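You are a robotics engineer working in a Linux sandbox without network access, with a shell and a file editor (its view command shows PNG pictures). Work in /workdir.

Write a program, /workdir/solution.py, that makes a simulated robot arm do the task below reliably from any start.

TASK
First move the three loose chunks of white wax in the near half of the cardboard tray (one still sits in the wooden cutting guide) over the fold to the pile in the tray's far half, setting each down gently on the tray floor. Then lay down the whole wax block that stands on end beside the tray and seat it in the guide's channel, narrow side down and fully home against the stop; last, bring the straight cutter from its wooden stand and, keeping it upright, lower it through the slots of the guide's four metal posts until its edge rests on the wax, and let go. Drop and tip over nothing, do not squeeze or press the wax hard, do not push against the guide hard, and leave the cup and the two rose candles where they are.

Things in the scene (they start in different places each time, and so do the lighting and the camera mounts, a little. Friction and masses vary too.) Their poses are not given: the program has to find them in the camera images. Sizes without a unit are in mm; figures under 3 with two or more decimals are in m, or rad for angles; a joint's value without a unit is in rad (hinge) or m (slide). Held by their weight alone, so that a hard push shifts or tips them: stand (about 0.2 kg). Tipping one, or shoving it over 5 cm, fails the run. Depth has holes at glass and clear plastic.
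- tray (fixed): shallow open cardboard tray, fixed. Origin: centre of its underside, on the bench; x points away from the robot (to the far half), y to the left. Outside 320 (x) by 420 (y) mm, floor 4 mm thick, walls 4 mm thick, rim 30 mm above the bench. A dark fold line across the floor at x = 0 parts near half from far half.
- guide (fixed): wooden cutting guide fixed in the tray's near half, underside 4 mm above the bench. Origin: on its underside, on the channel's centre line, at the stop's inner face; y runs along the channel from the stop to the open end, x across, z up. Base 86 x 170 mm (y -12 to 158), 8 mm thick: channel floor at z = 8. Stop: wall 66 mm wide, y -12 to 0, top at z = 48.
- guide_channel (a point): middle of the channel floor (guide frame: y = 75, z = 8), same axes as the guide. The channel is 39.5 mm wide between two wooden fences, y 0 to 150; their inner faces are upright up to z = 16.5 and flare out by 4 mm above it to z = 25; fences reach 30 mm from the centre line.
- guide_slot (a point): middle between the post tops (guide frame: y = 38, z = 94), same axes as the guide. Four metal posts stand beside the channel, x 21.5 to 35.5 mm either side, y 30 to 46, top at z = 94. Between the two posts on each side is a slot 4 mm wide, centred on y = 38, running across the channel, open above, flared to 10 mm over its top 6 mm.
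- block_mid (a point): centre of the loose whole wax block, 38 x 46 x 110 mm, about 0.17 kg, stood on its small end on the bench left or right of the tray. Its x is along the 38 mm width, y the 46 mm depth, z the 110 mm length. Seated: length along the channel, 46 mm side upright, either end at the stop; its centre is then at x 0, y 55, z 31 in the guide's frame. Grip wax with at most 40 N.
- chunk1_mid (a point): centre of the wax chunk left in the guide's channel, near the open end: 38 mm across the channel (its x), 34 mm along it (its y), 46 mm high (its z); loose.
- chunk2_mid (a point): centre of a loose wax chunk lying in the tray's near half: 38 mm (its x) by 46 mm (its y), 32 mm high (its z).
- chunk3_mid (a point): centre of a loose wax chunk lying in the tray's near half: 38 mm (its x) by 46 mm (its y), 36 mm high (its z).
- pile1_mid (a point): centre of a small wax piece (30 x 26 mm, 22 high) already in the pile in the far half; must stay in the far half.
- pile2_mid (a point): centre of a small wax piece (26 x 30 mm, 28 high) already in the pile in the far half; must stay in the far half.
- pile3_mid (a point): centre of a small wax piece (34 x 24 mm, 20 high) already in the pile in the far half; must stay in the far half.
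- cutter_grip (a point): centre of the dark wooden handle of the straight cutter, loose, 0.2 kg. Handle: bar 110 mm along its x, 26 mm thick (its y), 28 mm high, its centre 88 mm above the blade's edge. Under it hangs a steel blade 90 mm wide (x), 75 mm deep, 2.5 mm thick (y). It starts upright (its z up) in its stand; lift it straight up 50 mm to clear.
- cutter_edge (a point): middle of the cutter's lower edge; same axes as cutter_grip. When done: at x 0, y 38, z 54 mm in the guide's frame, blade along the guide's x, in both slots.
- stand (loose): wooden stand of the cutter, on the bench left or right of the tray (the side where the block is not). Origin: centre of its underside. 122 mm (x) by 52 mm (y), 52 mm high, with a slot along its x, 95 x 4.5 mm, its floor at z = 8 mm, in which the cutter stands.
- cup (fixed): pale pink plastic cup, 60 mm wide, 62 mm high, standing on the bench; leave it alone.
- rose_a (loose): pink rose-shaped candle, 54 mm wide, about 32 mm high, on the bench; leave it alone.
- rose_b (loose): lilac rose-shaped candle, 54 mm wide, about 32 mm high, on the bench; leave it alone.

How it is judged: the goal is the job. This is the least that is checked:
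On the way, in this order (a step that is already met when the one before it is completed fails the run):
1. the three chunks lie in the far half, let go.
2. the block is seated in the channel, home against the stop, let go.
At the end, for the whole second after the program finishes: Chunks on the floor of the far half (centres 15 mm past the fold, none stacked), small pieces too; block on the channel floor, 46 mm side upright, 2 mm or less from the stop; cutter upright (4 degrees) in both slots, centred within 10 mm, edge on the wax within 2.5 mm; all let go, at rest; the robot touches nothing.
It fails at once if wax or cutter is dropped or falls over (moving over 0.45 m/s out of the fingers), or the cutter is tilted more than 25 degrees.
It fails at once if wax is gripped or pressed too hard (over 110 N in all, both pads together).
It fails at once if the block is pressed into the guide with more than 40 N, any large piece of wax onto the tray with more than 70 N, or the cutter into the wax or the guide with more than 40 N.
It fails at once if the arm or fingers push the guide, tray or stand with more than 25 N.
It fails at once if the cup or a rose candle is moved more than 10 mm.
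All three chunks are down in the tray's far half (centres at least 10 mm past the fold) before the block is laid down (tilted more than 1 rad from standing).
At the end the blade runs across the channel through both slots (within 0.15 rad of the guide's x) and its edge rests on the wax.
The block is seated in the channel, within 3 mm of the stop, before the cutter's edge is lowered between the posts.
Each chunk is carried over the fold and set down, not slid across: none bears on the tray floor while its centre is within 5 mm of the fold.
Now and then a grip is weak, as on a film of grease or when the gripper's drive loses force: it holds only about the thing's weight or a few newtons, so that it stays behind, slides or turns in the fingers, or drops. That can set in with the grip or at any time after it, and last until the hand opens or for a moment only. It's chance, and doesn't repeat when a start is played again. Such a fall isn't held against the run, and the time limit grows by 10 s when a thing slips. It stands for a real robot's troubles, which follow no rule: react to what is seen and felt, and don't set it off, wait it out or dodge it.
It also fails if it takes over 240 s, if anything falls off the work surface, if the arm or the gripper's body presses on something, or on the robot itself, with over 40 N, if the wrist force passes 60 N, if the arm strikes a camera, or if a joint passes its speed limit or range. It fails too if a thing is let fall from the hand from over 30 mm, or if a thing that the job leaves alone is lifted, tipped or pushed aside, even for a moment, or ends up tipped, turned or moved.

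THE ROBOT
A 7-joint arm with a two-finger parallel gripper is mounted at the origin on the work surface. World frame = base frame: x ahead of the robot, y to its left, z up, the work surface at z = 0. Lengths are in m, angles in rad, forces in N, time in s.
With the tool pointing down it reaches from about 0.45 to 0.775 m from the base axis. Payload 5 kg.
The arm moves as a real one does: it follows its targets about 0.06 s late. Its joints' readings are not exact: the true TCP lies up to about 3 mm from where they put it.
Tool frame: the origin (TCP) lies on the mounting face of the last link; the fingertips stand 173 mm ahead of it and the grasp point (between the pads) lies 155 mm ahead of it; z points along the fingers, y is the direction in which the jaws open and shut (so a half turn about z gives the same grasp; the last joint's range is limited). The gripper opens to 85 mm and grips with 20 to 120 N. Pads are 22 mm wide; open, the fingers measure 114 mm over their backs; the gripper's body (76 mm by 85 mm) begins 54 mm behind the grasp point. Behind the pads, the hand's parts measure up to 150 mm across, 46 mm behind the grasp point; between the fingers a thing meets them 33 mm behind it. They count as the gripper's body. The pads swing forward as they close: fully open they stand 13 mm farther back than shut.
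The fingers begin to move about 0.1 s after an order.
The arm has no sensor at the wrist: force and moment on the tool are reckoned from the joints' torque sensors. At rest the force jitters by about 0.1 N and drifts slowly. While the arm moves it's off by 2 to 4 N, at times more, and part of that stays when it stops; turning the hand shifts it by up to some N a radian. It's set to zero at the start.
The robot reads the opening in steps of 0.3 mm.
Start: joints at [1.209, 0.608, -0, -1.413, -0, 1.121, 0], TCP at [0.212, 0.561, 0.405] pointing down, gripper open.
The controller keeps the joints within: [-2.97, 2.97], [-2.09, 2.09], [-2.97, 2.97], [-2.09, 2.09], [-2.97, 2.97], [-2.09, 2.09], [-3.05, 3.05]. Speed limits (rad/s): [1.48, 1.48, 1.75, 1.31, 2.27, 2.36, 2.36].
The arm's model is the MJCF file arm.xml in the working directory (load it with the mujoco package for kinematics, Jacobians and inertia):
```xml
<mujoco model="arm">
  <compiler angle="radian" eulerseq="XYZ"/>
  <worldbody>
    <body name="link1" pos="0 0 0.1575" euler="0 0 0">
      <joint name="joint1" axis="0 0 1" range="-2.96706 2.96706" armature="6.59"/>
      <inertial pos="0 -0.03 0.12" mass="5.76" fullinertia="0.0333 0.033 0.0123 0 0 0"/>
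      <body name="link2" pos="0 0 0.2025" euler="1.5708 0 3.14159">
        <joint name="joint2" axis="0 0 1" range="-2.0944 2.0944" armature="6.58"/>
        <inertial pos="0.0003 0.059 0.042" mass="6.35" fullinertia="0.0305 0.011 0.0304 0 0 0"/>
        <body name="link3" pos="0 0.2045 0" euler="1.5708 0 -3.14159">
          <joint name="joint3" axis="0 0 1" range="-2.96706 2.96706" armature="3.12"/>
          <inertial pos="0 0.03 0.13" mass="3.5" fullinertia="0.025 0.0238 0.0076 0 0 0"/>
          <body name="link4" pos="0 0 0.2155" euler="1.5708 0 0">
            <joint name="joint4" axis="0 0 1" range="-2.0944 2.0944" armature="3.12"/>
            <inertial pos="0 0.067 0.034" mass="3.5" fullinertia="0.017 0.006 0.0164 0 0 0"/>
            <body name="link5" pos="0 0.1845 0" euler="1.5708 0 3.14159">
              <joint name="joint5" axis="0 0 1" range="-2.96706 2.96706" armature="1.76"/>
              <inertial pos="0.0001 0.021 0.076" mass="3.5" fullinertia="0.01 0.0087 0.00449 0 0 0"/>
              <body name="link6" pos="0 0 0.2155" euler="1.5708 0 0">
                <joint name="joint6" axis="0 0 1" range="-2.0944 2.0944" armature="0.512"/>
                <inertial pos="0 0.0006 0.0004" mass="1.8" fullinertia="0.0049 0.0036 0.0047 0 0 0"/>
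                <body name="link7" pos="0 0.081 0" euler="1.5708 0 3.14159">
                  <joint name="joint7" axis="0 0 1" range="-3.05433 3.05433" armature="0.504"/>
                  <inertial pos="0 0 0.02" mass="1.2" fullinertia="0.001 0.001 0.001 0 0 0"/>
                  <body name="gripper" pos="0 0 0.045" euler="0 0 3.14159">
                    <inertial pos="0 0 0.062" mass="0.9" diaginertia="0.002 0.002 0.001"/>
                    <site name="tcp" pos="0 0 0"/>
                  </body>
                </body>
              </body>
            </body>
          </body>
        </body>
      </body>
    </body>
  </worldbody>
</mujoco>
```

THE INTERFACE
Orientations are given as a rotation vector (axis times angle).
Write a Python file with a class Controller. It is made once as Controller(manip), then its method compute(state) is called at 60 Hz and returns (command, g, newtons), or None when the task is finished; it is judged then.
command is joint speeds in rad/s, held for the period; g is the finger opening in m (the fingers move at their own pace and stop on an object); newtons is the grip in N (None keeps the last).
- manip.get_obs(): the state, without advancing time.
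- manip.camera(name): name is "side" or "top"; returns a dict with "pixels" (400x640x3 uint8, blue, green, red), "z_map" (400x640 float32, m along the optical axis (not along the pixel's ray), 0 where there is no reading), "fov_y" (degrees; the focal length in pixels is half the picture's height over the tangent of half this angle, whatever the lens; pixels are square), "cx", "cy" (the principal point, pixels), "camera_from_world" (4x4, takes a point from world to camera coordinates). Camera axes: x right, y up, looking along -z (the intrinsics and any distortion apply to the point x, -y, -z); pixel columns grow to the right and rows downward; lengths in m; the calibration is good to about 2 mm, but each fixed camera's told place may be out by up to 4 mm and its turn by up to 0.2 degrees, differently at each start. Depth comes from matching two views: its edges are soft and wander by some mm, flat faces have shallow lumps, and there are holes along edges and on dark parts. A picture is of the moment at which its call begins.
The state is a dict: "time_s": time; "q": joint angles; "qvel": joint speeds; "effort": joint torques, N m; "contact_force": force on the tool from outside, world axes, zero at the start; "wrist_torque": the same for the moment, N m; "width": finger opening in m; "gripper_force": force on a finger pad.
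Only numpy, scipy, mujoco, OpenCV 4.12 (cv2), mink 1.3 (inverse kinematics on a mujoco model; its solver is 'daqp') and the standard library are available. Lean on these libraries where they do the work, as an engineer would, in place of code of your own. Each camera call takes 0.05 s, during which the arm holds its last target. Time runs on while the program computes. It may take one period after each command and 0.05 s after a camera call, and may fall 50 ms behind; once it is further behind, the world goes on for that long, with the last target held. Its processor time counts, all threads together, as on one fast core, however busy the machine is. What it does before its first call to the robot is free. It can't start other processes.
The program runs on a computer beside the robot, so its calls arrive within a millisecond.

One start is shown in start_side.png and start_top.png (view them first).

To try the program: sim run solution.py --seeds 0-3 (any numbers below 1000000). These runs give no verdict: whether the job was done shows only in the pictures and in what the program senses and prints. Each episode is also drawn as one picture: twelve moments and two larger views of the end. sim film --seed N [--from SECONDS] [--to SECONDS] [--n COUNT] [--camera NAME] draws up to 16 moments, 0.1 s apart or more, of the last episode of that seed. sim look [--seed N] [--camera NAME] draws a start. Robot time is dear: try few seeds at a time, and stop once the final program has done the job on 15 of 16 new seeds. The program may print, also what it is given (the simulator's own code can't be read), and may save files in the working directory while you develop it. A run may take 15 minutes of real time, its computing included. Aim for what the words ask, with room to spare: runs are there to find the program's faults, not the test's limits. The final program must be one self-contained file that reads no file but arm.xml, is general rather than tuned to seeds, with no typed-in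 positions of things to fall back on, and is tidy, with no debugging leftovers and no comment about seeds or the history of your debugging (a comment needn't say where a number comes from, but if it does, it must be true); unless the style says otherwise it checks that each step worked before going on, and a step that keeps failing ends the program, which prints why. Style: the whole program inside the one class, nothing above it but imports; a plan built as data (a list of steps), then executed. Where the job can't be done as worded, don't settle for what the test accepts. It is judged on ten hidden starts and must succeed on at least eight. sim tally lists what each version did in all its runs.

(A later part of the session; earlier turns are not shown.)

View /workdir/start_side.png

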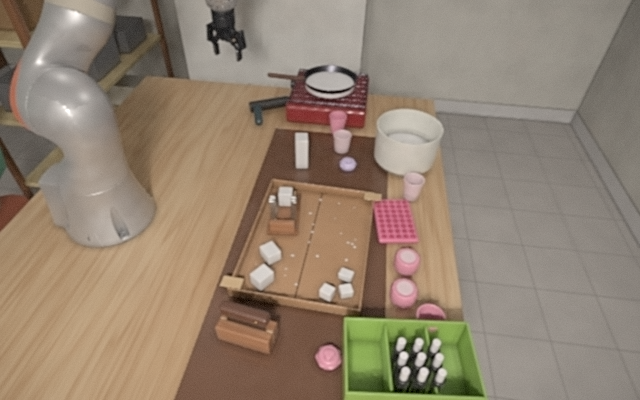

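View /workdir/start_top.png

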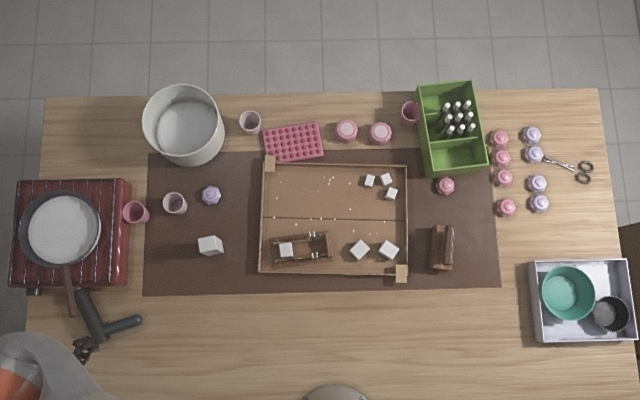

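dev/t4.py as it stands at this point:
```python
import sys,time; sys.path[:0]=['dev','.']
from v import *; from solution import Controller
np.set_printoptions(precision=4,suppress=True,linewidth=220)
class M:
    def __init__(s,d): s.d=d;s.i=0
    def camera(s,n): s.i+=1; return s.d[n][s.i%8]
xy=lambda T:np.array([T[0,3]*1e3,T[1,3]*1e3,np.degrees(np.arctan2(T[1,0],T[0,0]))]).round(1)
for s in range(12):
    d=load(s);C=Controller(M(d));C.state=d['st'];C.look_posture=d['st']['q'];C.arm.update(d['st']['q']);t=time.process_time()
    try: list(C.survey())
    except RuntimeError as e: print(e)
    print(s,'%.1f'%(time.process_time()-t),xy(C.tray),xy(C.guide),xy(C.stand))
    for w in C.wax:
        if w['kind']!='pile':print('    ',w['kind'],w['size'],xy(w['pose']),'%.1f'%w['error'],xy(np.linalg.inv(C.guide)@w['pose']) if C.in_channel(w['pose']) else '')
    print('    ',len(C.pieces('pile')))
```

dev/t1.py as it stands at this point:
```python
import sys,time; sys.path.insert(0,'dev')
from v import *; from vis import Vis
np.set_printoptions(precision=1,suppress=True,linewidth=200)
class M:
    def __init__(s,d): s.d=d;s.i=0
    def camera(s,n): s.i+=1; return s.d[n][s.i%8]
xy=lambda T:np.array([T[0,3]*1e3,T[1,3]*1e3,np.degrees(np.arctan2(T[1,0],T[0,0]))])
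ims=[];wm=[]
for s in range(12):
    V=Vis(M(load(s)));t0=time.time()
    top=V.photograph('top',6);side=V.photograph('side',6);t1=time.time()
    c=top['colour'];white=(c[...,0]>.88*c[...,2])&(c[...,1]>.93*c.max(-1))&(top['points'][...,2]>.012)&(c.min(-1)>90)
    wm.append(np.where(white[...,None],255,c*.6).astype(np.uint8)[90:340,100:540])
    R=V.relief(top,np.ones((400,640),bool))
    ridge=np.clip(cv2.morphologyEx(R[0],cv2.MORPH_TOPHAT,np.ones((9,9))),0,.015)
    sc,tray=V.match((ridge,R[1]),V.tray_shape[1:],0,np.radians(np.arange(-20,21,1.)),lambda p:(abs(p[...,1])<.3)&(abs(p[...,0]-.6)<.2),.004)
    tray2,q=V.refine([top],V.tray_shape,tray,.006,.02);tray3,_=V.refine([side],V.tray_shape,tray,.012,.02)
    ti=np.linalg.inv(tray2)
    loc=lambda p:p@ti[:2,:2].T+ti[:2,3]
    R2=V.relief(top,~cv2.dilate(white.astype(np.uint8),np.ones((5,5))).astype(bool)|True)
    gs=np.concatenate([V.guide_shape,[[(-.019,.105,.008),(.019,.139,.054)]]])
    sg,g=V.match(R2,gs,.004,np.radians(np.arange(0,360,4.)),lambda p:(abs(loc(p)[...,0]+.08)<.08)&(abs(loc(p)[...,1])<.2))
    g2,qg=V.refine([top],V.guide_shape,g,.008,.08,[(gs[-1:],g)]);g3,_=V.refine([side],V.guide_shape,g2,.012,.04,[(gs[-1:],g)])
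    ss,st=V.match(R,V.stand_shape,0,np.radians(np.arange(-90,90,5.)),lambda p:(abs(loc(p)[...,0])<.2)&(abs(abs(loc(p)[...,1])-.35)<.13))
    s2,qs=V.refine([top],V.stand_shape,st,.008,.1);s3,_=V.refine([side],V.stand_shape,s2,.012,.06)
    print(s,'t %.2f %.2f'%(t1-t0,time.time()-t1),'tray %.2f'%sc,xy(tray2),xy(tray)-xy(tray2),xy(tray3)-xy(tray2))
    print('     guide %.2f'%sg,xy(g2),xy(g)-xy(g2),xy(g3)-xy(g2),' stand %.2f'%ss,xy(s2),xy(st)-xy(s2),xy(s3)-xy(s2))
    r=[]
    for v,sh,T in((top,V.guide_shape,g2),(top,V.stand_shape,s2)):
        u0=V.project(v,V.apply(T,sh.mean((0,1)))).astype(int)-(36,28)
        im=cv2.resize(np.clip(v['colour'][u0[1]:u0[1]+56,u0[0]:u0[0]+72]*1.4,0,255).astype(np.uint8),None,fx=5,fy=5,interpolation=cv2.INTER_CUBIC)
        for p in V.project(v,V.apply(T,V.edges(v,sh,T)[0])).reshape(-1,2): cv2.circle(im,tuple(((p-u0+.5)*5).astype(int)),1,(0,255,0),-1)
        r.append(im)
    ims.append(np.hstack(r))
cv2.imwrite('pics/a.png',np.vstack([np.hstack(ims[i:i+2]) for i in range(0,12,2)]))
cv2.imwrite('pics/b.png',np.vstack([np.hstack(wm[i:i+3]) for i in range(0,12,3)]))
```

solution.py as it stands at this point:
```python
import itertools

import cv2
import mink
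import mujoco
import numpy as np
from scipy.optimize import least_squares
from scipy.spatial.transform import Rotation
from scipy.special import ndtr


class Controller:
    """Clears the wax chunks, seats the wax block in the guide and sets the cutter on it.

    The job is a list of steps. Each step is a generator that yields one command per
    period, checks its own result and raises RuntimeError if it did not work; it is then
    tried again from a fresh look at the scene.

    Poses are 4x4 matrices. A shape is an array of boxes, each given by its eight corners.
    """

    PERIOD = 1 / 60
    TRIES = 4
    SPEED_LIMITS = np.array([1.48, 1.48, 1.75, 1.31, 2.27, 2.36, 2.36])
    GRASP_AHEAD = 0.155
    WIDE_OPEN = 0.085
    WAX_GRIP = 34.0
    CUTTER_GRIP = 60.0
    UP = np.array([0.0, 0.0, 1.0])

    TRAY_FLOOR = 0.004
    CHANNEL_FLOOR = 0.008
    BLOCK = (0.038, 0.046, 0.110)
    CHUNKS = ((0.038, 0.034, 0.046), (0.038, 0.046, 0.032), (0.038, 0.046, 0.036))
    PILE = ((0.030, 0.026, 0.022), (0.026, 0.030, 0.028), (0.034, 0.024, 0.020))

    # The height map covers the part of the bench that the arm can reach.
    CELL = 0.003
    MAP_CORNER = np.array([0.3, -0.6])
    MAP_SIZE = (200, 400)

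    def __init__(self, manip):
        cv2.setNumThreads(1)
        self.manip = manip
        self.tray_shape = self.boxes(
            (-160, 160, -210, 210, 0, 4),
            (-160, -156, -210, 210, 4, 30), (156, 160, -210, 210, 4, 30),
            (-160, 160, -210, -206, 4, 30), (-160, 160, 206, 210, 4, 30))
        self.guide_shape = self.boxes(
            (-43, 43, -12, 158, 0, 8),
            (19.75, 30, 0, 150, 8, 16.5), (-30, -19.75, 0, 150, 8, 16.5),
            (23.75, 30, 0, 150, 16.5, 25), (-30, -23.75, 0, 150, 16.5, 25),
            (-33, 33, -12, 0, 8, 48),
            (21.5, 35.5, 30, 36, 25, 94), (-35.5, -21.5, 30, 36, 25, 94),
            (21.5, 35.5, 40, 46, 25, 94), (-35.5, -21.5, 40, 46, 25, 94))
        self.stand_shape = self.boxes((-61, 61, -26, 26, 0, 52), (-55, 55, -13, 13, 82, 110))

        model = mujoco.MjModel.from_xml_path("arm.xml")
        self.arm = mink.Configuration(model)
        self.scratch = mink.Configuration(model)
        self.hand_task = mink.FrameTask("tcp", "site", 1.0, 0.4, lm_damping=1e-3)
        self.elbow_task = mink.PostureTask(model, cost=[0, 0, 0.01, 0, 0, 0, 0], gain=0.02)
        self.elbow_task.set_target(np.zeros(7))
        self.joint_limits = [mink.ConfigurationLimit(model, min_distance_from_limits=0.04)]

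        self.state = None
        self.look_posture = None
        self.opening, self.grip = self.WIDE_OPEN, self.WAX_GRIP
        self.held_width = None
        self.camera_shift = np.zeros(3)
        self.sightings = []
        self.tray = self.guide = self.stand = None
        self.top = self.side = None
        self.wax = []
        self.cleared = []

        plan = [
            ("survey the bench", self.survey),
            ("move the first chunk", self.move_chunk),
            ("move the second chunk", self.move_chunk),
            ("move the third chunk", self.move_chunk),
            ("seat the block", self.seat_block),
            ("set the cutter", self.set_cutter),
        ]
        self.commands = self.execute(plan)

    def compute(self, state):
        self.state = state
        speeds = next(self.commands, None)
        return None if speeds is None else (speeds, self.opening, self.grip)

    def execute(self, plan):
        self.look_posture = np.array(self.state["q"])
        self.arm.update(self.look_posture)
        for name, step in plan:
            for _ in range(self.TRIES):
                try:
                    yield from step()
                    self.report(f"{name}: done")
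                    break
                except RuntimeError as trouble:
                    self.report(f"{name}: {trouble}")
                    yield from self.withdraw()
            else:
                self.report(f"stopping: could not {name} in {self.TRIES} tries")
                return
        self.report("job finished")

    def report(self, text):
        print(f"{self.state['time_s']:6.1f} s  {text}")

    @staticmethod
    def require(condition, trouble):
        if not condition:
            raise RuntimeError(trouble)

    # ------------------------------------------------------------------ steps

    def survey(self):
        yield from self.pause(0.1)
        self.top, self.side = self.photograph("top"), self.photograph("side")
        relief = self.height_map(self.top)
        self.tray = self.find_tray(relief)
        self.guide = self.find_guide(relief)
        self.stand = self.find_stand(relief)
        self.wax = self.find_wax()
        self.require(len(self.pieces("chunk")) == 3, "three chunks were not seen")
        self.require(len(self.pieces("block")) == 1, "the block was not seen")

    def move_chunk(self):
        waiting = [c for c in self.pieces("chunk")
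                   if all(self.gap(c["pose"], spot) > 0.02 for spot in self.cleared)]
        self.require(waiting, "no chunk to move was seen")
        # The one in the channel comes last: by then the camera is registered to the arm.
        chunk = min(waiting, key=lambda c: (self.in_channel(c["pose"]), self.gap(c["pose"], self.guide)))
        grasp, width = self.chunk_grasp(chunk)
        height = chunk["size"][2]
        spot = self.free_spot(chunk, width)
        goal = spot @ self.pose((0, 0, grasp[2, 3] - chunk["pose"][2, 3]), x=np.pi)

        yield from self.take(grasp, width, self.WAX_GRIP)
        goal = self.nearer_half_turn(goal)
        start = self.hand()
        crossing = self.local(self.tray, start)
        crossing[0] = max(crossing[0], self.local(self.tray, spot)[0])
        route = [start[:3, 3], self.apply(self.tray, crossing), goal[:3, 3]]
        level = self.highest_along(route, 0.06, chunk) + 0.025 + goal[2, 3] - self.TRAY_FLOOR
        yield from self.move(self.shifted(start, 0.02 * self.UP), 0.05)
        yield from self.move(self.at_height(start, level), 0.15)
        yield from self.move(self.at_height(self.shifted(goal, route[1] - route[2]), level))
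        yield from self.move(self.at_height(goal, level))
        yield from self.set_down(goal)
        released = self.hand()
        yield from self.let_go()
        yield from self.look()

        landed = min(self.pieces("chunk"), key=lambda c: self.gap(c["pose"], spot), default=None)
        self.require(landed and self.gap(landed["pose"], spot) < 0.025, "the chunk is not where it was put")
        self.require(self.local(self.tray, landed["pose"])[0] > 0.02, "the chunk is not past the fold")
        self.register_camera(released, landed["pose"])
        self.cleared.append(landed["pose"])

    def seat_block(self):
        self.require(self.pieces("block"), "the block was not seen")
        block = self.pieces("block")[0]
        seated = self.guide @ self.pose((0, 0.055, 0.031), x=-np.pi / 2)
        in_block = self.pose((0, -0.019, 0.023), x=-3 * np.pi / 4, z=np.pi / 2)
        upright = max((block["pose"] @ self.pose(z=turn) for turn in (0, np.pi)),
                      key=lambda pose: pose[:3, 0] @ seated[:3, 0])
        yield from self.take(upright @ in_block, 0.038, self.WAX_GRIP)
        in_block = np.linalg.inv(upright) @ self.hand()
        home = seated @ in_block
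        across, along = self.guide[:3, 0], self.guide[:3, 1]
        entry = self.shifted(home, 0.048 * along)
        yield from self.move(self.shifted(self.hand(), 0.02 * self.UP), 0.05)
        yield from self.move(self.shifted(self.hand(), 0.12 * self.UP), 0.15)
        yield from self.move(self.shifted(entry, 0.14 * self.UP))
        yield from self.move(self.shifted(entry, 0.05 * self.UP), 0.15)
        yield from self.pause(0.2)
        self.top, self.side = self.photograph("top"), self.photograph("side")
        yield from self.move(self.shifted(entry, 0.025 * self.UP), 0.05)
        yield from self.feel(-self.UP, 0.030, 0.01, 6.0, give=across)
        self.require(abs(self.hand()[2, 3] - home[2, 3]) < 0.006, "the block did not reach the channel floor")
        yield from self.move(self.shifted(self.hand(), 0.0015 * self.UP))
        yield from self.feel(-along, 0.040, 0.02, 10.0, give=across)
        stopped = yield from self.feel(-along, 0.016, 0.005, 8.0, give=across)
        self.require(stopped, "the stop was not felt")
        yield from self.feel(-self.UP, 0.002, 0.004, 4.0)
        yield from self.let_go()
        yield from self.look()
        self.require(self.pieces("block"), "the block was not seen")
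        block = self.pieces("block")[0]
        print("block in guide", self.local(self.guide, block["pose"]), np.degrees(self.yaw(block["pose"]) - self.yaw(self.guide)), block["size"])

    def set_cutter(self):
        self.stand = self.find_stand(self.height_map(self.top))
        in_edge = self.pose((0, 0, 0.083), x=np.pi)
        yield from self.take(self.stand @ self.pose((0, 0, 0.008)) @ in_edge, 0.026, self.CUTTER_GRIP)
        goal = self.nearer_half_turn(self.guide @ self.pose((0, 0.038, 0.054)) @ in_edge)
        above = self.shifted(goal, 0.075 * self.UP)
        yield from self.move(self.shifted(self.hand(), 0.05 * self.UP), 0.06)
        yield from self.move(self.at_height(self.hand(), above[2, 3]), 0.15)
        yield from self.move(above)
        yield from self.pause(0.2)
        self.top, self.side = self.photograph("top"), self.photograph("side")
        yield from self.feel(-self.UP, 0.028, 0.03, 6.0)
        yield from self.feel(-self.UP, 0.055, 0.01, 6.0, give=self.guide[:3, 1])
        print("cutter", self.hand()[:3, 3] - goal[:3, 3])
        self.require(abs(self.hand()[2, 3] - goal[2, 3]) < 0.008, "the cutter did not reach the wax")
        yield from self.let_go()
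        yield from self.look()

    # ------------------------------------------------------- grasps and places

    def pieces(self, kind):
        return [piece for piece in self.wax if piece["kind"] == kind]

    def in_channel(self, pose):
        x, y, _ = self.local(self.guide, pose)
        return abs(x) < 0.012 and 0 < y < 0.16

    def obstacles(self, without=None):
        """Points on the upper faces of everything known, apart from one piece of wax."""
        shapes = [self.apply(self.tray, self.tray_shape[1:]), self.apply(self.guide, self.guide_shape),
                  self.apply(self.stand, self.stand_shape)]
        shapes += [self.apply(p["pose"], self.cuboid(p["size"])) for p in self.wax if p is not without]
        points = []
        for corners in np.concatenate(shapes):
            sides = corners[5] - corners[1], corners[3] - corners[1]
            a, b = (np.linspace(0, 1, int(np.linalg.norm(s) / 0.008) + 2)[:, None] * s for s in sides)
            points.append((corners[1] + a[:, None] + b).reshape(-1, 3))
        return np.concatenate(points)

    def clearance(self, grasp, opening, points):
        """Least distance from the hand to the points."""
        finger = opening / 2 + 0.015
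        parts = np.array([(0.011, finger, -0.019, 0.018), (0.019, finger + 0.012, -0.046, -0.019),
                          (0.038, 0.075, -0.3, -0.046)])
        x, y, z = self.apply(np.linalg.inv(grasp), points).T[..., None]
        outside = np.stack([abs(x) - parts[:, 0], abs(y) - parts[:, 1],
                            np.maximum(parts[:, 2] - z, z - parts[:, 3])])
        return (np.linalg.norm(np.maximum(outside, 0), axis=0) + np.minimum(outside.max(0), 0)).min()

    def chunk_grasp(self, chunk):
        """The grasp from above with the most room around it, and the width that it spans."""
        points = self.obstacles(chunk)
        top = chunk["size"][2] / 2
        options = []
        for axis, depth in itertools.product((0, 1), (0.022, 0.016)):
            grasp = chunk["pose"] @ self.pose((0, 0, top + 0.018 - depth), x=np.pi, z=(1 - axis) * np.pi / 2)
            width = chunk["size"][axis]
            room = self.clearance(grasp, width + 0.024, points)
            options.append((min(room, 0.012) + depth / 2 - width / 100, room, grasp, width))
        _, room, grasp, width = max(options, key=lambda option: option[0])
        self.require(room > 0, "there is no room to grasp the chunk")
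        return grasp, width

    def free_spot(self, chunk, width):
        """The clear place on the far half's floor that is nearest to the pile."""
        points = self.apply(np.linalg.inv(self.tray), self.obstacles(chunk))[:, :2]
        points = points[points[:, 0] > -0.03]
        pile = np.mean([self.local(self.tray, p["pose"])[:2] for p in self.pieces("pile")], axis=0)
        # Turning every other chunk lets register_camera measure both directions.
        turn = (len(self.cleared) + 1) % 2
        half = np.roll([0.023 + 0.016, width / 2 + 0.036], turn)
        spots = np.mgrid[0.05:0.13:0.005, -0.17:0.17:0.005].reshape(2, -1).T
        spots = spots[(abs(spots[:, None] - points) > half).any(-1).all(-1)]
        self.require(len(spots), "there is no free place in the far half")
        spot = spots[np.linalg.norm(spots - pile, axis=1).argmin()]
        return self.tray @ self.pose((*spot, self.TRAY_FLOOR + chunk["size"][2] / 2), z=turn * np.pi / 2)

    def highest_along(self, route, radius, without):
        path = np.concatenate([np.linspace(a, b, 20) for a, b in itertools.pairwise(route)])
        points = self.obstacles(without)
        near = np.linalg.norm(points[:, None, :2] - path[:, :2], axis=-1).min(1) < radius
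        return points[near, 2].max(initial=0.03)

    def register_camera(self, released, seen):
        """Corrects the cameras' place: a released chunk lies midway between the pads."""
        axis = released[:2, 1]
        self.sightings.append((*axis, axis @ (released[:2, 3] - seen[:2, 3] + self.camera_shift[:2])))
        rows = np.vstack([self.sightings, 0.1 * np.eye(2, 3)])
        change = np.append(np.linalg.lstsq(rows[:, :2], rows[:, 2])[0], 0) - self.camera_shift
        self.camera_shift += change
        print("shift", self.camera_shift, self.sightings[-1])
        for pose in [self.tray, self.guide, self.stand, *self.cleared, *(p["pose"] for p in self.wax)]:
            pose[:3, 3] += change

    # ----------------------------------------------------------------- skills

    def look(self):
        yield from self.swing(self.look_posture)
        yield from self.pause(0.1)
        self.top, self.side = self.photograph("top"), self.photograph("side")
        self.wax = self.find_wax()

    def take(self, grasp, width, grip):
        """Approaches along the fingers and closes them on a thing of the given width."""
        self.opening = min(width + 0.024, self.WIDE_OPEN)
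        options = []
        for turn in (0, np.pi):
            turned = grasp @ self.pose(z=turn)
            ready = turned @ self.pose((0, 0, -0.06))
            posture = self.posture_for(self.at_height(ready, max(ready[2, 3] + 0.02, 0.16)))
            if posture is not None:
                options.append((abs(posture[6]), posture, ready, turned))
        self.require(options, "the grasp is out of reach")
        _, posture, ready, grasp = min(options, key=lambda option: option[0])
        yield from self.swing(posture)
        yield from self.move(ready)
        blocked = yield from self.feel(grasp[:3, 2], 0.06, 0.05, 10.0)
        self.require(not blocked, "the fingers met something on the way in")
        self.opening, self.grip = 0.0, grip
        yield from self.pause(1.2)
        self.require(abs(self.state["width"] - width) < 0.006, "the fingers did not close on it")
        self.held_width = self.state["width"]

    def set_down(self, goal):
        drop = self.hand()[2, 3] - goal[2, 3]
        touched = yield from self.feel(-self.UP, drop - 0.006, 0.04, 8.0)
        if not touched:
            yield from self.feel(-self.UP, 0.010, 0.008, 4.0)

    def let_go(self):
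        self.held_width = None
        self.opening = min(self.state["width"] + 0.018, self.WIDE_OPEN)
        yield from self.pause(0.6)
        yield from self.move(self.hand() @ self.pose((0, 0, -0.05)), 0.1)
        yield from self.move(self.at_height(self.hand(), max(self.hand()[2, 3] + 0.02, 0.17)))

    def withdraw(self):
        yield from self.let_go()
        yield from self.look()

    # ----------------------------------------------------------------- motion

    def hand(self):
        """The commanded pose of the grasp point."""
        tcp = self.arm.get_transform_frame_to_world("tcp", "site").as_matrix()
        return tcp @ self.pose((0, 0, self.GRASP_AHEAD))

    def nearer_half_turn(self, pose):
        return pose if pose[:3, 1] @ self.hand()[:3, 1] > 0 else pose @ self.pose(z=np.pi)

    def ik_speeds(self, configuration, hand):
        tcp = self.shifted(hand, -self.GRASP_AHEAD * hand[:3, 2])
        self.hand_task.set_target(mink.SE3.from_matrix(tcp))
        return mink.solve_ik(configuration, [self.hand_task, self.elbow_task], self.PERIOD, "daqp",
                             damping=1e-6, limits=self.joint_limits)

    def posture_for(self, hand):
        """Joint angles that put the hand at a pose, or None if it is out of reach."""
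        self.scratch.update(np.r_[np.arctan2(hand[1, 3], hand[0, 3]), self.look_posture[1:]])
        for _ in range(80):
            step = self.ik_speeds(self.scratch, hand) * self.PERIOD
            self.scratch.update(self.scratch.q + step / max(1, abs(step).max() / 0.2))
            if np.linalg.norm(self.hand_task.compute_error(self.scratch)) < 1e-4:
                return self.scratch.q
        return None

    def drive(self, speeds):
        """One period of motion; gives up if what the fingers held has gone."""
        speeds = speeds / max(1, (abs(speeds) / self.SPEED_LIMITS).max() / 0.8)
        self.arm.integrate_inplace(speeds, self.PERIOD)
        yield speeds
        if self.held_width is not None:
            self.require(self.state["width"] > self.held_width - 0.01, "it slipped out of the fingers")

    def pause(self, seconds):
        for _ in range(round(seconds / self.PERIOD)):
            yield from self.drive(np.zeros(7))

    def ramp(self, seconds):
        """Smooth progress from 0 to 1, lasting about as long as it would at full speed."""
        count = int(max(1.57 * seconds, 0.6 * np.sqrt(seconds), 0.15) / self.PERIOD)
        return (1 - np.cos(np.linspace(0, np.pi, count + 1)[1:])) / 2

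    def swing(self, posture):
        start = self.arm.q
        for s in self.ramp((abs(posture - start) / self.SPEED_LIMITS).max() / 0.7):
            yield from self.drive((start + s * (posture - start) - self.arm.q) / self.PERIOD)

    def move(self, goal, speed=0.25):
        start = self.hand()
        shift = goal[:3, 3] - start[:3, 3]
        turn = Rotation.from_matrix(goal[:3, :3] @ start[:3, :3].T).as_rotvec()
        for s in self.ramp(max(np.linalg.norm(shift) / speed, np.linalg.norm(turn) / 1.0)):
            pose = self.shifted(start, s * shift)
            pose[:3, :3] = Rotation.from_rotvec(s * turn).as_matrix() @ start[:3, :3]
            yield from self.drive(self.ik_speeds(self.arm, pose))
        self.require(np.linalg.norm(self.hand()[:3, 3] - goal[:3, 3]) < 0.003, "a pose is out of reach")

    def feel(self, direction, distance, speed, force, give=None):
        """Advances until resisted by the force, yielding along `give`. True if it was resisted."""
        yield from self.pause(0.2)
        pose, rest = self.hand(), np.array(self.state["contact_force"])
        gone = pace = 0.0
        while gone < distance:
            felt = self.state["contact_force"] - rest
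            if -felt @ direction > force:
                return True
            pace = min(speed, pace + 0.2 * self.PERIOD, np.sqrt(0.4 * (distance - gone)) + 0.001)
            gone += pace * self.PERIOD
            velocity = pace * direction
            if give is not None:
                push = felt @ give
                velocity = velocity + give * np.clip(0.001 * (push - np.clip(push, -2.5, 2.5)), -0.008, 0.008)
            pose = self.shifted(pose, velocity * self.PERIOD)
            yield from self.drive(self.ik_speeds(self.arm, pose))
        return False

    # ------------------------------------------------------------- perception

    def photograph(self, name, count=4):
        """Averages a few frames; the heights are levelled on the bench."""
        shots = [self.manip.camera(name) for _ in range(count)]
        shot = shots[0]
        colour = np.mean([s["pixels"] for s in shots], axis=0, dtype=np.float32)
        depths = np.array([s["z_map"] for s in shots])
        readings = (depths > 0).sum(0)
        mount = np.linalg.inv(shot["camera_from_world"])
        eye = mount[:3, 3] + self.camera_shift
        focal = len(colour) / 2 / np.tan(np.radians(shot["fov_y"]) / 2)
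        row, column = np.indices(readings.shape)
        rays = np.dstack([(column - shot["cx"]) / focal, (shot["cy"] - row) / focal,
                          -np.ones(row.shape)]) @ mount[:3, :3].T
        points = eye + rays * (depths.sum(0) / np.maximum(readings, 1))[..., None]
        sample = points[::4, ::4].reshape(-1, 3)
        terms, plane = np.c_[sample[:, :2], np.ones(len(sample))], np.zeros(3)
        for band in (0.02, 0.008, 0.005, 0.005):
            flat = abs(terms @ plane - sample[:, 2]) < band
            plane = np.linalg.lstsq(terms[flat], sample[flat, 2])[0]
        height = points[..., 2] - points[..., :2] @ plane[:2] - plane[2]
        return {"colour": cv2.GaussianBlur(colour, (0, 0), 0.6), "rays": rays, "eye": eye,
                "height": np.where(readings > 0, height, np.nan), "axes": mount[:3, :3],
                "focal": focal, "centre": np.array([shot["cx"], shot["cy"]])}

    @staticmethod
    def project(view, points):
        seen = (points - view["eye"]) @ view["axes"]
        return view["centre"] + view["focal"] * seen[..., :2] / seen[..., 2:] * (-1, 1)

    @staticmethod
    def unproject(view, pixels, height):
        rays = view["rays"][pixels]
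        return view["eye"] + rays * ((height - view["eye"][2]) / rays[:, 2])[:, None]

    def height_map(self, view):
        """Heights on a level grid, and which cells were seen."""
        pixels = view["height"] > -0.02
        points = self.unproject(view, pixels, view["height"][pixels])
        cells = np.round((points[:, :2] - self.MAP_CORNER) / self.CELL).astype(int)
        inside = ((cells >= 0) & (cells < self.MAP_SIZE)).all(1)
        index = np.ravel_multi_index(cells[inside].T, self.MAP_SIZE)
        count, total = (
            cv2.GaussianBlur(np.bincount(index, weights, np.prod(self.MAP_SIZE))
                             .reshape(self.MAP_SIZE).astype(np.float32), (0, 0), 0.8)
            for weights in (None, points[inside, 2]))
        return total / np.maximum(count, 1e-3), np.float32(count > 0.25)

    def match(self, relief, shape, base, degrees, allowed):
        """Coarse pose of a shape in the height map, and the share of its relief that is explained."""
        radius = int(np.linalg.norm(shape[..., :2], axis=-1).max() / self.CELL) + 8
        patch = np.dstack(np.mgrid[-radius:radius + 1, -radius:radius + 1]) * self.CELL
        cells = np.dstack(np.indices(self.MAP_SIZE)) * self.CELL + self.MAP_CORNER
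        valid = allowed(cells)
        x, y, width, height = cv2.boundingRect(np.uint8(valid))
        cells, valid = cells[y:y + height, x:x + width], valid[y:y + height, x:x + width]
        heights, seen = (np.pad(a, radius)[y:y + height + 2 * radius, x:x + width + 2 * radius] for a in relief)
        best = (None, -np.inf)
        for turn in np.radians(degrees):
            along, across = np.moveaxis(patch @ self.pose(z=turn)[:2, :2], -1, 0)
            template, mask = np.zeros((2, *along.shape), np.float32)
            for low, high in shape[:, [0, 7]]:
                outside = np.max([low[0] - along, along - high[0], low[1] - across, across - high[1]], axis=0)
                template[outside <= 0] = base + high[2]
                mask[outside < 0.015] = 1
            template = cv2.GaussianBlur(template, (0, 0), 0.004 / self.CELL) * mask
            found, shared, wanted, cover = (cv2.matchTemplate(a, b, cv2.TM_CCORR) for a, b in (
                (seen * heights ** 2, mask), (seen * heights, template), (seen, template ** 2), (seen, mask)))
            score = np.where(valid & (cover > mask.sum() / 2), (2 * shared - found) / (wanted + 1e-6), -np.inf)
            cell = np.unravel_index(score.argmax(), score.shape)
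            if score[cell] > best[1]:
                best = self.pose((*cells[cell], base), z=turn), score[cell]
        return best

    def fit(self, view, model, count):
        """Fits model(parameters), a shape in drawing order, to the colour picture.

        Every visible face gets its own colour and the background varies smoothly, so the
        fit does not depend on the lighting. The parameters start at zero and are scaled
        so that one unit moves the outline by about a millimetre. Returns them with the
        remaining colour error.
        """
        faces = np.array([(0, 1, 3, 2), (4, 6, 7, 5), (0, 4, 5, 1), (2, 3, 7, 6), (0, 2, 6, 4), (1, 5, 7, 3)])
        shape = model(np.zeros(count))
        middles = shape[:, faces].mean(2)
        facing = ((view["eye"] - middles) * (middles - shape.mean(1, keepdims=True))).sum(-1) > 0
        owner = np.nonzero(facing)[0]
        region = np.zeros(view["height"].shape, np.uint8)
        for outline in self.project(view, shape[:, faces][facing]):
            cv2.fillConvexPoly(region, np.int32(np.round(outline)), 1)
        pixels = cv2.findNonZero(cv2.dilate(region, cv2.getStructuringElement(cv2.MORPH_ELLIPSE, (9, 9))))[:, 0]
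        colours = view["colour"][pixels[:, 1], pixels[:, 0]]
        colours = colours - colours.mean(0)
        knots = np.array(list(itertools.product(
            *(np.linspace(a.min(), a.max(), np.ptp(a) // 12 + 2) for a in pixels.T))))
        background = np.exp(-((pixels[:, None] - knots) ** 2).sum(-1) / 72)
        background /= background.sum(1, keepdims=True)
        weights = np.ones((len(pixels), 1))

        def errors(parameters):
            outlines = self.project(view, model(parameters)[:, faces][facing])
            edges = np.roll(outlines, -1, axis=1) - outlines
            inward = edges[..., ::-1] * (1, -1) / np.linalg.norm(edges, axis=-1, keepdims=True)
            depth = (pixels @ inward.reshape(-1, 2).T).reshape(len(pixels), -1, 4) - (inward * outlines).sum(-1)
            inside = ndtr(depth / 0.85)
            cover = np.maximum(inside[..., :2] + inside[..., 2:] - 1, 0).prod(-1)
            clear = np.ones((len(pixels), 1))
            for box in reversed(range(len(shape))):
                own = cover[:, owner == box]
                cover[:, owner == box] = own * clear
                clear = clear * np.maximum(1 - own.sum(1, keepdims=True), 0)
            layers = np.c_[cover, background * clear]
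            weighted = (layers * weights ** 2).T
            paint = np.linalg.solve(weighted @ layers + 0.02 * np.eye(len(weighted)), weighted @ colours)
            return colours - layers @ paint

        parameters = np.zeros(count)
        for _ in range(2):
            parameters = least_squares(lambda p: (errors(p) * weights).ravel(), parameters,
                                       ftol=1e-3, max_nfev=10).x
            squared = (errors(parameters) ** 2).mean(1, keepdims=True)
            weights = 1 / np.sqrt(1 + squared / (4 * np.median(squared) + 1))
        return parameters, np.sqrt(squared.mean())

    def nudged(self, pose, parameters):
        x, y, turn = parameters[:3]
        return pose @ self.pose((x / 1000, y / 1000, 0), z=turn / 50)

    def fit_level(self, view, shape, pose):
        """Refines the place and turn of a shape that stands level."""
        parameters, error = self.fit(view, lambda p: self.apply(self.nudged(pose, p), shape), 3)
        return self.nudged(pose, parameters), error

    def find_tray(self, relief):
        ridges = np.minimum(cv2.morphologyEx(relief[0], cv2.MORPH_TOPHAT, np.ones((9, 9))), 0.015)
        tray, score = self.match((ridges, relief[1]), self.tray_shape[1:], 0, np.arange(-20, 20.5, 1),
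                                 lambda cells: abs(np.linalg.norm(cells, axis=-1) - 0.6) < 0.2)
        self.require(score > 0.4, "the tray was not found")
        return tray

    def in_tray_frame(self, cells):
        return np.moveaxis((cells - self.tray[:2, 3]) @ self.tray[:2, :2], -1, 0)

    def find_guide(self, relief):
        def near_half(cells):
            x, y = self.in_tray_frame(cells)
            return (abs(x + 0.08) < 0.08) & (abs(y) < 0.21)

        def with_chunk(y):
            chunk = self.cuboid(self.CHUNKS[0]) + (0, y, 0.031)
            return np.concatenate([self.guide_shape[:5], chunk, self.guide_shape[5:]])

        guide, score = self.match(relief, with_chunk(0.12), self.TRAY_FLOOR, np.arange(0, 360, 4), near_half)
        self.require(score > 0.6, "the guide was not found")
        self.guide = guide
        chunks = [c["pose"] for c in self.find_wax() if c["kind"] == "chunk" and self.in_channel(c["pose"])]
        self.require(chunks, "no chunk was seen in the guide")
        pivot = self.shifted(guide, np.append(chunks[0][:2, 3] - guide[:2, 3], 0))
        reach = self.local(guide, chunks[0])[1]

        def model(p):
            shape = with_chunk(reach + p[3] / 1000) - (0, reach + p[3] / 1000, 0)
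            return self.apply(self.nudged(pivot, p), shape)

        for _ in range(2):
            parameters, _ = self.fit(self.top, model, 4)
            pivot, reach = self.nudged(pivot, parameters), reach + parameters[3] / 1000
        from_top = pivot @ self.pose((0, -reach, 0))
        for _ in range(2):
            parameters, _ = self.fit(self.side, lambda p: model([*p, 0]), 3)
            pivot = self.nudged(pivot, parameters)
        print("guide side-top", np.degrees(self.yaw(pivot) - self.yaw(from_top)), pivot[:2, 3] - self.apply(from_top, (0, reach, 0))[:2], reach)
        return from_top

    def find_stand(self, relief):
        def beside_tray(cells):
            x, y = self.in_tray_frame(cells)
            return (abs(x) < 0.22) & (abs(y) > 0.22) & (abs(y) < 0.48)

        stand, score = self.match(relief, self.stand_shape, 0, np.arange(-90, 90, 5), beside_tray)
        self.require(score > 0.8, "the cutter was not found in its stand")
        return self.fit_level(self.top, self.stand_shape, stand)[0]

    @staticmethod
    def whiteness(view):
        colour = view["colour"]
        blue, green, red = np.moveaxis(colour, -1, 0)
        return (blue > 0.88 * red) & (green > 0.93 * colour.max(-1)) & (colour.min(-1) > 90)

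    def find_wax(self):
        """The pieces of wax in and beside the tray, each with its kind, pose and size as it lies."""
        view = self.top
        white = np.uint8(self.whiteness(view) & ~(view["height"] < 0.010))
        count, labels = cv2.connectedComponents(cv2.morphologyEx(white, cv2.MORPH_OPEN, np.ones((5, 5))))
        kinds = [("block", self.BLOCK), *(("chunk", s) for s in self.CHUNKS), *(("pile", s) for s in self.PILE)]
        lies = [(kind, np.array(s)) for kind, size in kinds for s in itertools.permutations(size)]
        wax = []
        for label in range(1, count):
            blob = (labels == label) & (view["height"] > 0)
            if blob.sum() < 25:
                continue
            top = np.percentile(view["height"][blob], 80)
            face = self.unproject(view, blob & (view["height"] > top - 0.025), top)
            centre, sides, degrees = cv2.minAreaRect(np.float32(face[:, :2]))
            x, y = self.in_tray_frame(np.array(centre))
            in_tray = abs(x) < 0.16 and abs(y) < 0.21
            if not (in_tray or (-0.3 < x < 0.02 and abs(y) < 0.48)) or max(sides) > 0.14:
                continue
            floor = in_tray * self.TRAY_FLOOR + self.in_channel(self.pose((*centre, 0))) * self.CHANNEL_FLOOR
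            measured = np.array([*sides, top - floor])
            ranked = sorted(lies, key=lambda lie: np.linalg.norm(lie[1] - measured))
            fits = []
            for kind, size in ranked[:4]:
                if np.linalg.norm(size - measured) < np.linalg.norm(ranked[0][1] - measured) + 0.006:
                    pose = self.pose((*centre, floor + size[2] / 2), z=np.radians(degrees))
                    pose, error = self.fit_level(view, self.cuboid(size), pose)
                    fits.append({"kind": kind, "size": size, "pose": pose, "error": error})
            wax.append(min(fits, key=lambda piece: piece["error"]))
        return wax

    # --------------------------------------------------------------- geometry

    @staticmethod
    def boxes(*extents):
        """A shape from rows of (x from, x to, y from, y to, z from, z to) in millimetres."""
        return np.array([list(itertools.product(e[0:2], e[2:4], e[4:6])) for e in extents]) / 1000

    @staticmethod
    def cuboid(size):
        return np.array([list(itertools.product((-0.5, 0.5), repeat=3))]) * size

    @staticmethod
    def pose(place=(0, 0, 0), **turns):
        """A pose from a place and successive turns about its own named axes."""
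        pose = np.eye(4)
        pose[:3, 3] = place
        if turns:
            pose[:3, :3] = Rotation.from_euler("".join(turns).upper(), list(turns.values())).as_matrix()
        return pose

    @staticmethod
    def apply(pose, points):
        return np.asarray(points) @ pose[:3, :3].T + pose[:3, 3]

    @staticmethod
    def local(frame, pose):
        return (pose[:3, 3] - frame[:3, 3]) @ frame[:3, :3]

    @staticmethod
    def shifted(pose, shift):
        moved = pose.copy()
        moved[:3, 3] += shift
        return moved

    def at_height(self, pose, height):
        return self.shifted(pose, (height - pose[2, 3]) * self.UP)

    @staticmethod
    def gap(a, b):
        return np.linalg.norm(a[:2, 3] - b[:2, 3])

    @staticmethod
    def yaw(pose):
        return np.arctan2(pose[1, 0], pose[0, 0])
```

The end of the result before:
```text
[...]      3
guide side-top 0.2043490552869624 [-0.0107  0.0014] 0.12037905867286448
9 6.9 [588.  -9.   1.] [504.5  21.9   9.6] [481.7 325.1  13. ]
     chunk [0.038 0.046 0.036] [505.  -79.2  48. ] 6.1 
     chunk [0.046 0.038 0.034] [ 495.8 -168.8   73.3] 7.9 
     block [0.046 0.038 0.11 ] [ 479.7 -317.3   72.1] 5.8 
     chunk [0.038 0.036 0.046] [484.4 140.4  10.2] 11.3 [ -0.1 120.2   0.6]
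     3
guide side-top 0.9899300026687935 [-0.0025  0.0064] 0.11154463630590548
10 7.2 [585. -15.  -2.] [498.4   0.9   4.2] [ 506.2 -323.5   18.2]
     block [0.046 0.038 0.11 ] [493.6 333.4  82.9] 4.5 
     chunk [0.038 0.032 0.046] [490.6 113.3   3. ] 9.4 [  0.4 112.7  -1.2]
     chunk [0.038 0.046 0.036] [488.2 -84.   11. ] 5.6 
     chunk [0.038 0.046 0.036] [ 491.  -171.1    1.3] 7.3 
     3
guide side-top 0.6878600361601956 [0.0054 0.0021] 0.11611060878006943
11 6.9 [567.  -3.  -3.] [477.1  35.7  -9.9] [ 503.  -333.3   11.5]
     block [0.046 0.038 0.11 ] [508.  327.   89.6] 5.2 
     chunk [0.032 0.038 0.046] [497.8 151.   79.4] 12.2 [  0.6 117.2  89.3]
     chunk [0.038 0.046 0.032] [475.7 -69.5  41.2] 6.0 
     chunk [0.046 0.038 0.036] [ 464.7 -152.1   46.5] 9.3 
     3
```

```bash
cd /workdir; python - <<'E' 2>/dev/null
import sys; sys.path[:0]=['dev','.']
exec(open('dev/t4.py').read().split('for s in range')[0])
rows=[]
for s,st in ((1,(483.2,-311,-1.9)),(4,(487.7,-321.6,-6.4)),(10,(498.4,-323.4,18.6)),(11,(497.8,-332.3,12.9))):
    d=load(s);C=Controller(M(d));T=C.pose((st[0]/1e3,st[1]/1e3,0),z=np.radians(st[2]));r=[]
    for cam in('top','side'):
        v=C.photograph(cam,8);raw=np.mean([x['pixels'] for x in d[cam]],0)
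        u0=C.project(v,C.apply(T,(0,0,.05))).astype(int)-(40,32)
        im=cv2.resize(np.clip(raw[u0[1]:u0[1]+64,u0[0]:u0[0]+80]*1.3,0,255).astype(np.uint8),None,fx=6,fy=6,interpolation=cv2.INTER_CUBIC)
        r.append(im.copy())
        if cam=='top':
            for p in C.project(v,C.apply(T,C.stand_shape)).reshape(-1,2): cv2.circle(im,tuple(((p-u0+.5)*6).astype(int)),2,(0,255,0),-1)
            r.append(im)
    rows.append(np.hstack(r))
cv2.imwrite('pics/a.png',np.vstack(rows))
E
```

View /workdir/pics/a.png

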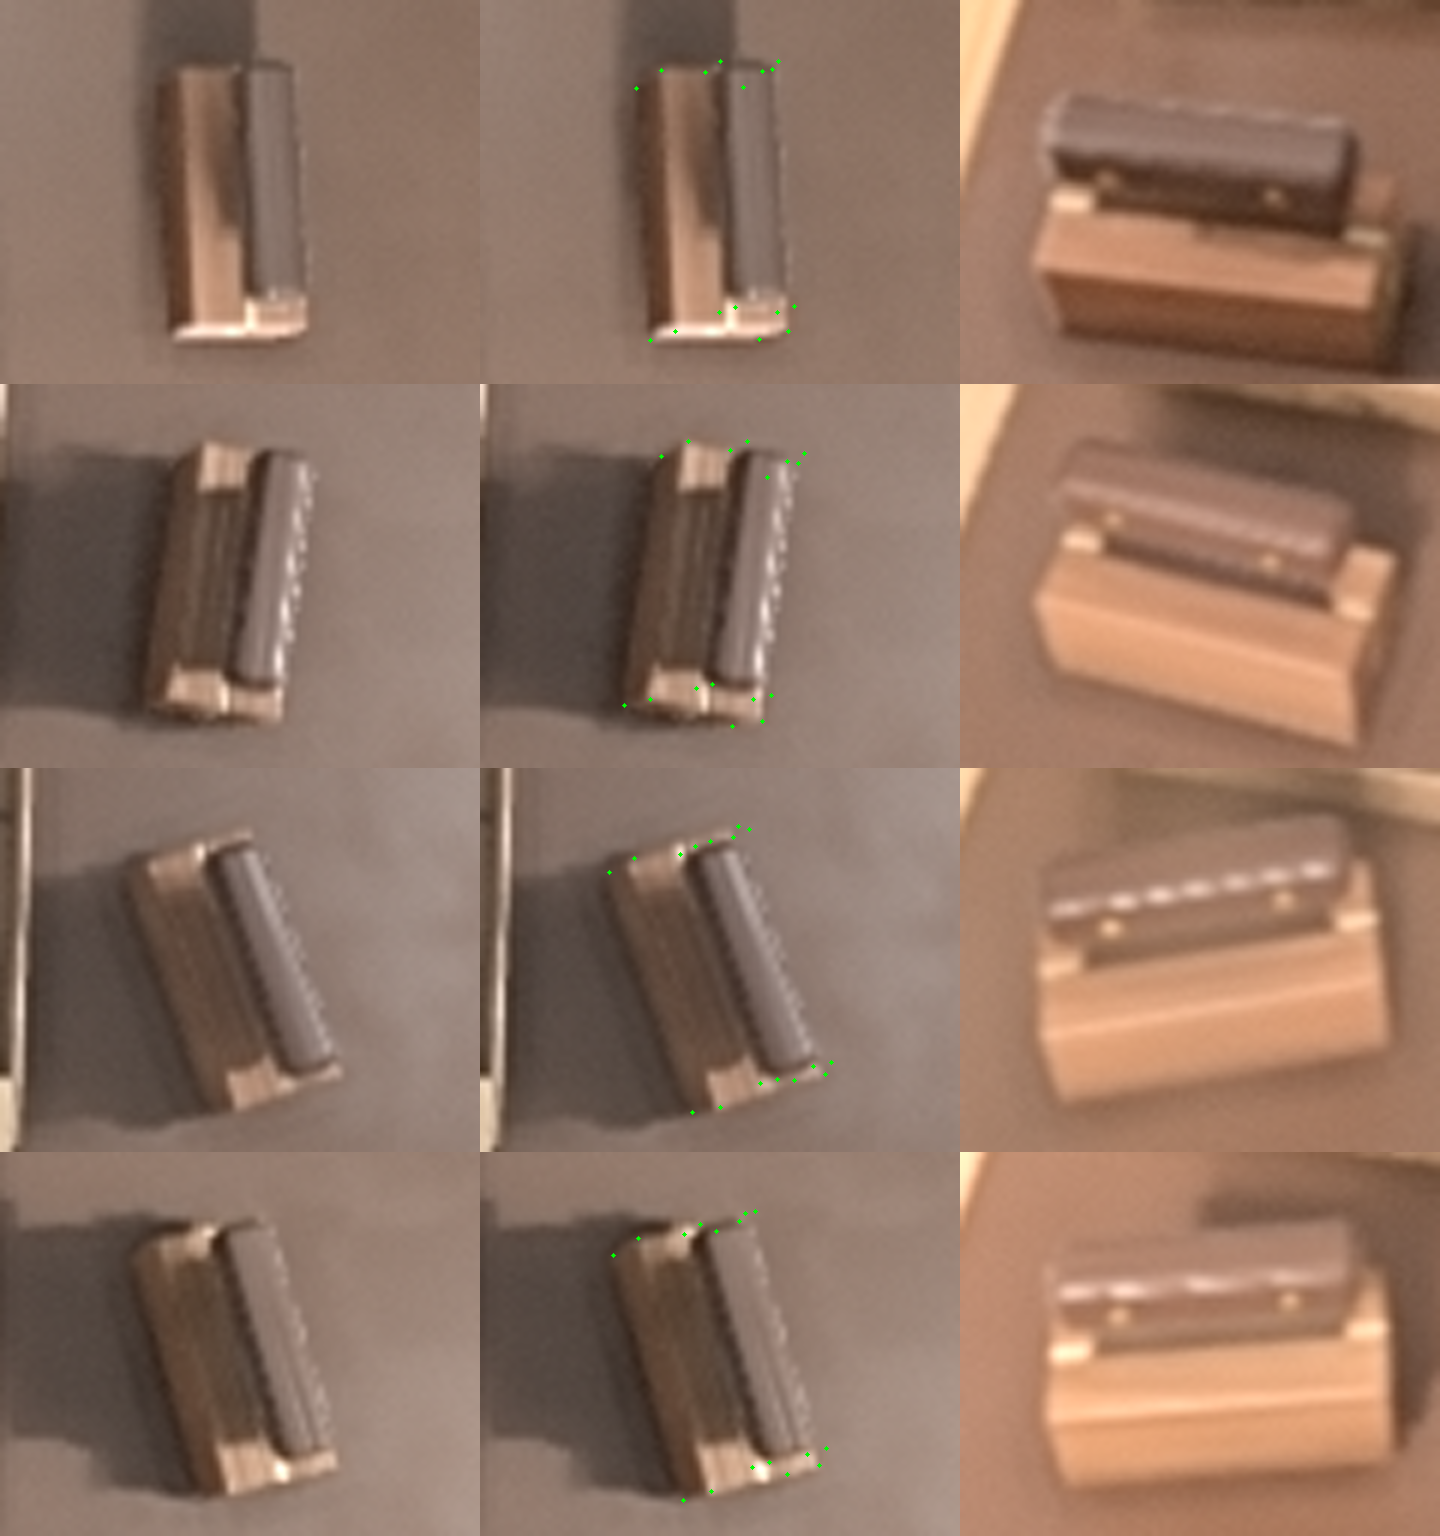

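```bash
cd /workdir; cat > dev/t5.py <<'E'
exec(open('dev/t4.py').read().split('for s in range')[0])
E0=[(501.5,336.6,-15.3),(483.2,-311,-1.9),(491.7,328.8,7.2),(504.9,314.2,21),(487.7,-321.6,-6.4),(477.9,335.7,14.6),(500.6,315.8,13.5),(486.1,-330.2,2.5),(480.1,324.2,-3.7),(481.1,325.6,13.4),(498.4,-323.4,18.6),(497.8,-332.3,12.9)]
for s in range(12):
    d=load(s);C=Controller(M(d));v=C.photograph('top');e=np.array(E0[s])
    T,_=C.match(C.height_map(v),C.stand_shape,0,np.arange(-90,90,5),lambda c:np.linalg.norm(c-e[:2]/1e3,axis=-1)<.05)
    sh=C.boxes((-61,61,-26,26,0,52),(-48,48,-26,26,51.9,52),(-55,55,-13,13,82,110))
    o=[xy(T)-e,xy(C.fit_level(v,sh,T)[0])-e]
    for k in(.7,.9):
        L=100*np.log(v['colour']+5);v2=dict(v,colour=L-k*L.mean(-1,keepdims=True));v2['colour']*=3
        o.append(xy(C.fit_level(v2,sh,T)[0])-e)
    print(s,*[' '.join('%5.1f'%x for x in a)+' |' for a in o])
E
OMP_NUM_THREADS=1 python dev/t5.py
```

```text
0  -0.5   2.4   0.3 |  -0.5  -0.2   0.6 |  -1.2  -1.0   0.6 |  -2.2  -2.2   0.7 |
1   5.8  -4.0  -3.1 |   2.6  -0.5  -1.0 |   2.6  -0.4  -0.9 |   2.4  -0.5  -0.6 |
2   3.3   1.2  -2.2 |   1.9   0.8  -1.6 |   2.2  -0.2  -1.4 |   3.0   0.0  -1.3 |
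3   2.1   3.8  -1.0 |  -0.1   0.9  -0.5 |  -0.2   0.5  -0.6 |  -0.2   0.7  -0.5 |
4   1.3  -2.4   1.4 |  -0.3  -2.3   0.9 |  -0.1  -2.1   0.3 |   0.7  -2.1  -0.1 |
5  -0.9   3.3   0.4 |  -0.7  -0.7   0.7 |  -0.8  -1.3   0.5 |  -1.0  -1.0   0.5 |
6   0.4   2.2  -3.5 |   1.0   0.6   0.3 |   1.6   0.0   0.3 |   2.3   0.2   0.1 |
7  -0.1   0.2  -2.5 |  -1.8  -1.7   1.1 |  -1.9  -1.3   0.1 |  -1.9  -1.2  -0.1 |
8   2.9   2.8  -1.3 |  -1.5   4.8   2.1 |  -1.7   4.3   1.9 |   1.2  -0.1   1.4 |
9   1.9   4.4   1.6 |   0.2  -0.2  -0.2 |   0.1  -0.7  -0.4 |   0.2  -0.8  -0.6 |
10   2.6  -0.6   1.4 |   1.5  -1.7  -0.3 |   1.4  -1.1   0.1 |   1.6  -0.9   0.5 |
11   0.2  -0.7   2.1 |   2.4  -1.7  -1.1 |   2.0  -1.2  -0.7 |   1.9  -0.9  -1.0 |
```

```bash
cd /workdir; python - <<'E'
s=open('solution.py').read()
def rep(a,b):
    global s
    assert s.count(a)==1,(a,s.count(a)); s=s.replace(a,b)
rep('''        self.stand_shape = self.boxes((-61, 61, -26, 26, 0, 52), (-55, 55, -13, 13, 82, 110))
''','''        # The stand, the patch on its top that the cutter shades, and the cutter's handle.
        self.stand_shape = self.boxes(
            (-61, 61, -26, 26, 0, 52), (-48, 48, -26, 26, 51.9, 52), (-55, 55, -13, 13, 82, 110))
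''')
rep('''        return self.fit_level(self.top, self.stand_shape, stand)[0]
''','''        return self.fit_level(self.without_shadows(self.top), self.stand_shape, stand)[0]

    @staticmethod
    def without_shadows(view):
        """The view with hue counting for much more than brightness."""
        colour = 300 * np.log(view["colour"] + 5)
        return dict(view, colour=colour - 0.88 * colour.mean(-1, keepdims=True))
''')
a=s.index("        from_top = pivot"); b=s.index("    def find_stand")
s=s[:a]+"        return pivot @ self.pose((0, -reach, 0))\n\n"+s[b:]
rep("or max(sides) > 0.14:","or max(*sides, top) > 0.14:")
rep('''            wax.append(min(fits, key=lambda piece: piece["error"]))
''','''            piece = min(fits, key=lambda piece: piece["error"])
            wax.append(piece)
''')
rep('''        grasp, width = self.chunk_grasp(chunk)
''','''        if self.in_channel(chunk["pose"]) and chunk["size"][2] == self.CHUNKS[0][2]:
            along = self.local(self.guide, chunk["pose"])[1]
            chunk.update(size=self.CHUNKS[0], pose=self.guide @ self.pose((0, along, 0.031)))
        grasp, width = self.chunk_grasp(chunk)
''')
open('solution.py','w').write(s)
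E
cat > dev/log.py <<'E'
import numpy as np, pickle, sys, traceback
ns={}; exec(compile(open('/workdir/solution.py').read(),'solution','exec'),ns)
np.set_printoptions(precision=4,suppress=True,linewidth=200)
class Controller(ns['Controller']):
    def __init__(s,m):
        s.L=[];s.V=[];s.tag=None;s.ev=[]
        super().__init__(m)
    def photograph(s,n,*a):
        v=super().photograph(n,*a)
        if s.tag is None: s.tag='%06d'%int(v['eye'][0]*1e8%1e6); print('tag',s.tag)
        s.V.append((s.state['time_s'],n,{k:(x.astype(np.float32) if k in('height','rays') else x) for k,x in v.items()},s.hand()))
        return v
    def feel(s,d,dist,*a,**k):
        t=s.state['time_s'];h=s.hand();r=yield from super().feel(d,dist,*a,**k)
        s.ev.append((t,s.state['time_s'],d,r));return r
    def compute(s,st):
        try: r=super().compute(st)
        except Exception: traceback.print_exc(file=sys.stdout); r=None
        s.L.append(np.r_[st['time_s'],st['q'],s.arm.q,st['contact_force'],st['wrist_torque'],st['width'],st['gripper_force'],s.hand()[:3,3],s.opening,s.held_width or 0])
        if r is None or (len(s.L)%120==0 and s.tag):
            np.save(f'/workdir/data/L{s.tag}.npy',np.array(s.L))
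        if r is None: pickle.dump(dict(V=s.V,ev=s.ev,guide=s.guide,tray=s.tray,stand=s.stand),open(f'/workdir/data/V{s.tag}.pkl','wb'))
        return r
E
time sim run dev/log.py --seeds 0; ls pics
```

```text
seed 0: stopped at 69.06 s: the program stopped with an error, or used up its computing time (69.06 s, 5.03 s of it while the program computed)
  peaks (forces smoothed over 0.04 s; joint_speed as a share of its limit): {'wrist_N': 13.52, 'joint_speed': 0.7}
  printed:
    Traceback (most recent call last):
      File "/workdir/dev/log.py", line 22, in compute
        if r is None: pickle.dump(dict(V=s.V,ev=s.ev,guide=s.guide,tray=s.tray,stand=s.stand),open(f'/workdir/data/V{s.tag}.pkl','wb'))
                      ~~~~~~~~~~~^^^^^^^^^^^^^^^^^^^^^^^^^^^^^^^^^^^^^^^^^^^^^^^^^^^^^^^^^^^^^^^^^^^^^^^^^^^^^^^^^^^^^^^^^^^^^^^^^^^^^^
    OSError: [Errno 27] File too large
    tag 121912
       0.1 s  survey the bench: done
       8.4 s  move the first chunk: it slipped out of the fingers
    shift [-0.0045  0.0002  0.    ] (np.float64(-0.9986295351295942), np.float64(0.05233594908713018), np.float64(0.004548917079948578))
      26.8 s  move the first chunk: done
    shift [-0.0047 -0.0031  0.    ] (np.float64(-0.05233595572702232), np.float64(-0.9986295347816122), np.float64(0.003354474779662025))
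      44.1 s  move the second chunk: done
    shift [-0.0047 -0.0031  0.    ] (np.float64(0.9986295341362954), np.float64(-0.05233596804040032), np.float64(-0.004622980241016231))
      58.1 s  move the third chunk: done
      58.1 s  seat the block: the grasp is out of reach
      60.7 s  seat the block: the grasp is out of reach
      63.3 s  seat the block: the grasp is out of reach
      65.9 s  seat the block: the grasp is out of reach
      68.7 s  stopping: could not seat the block in 4 tries
seed 0 drawn, picture: /workdir/pics/film_15_0.png
1 run
a.png
b.png
film_15_0.png
side.png
top.png

real	2m0.431s
user	0m0.036s
sys	0m0.008s
```

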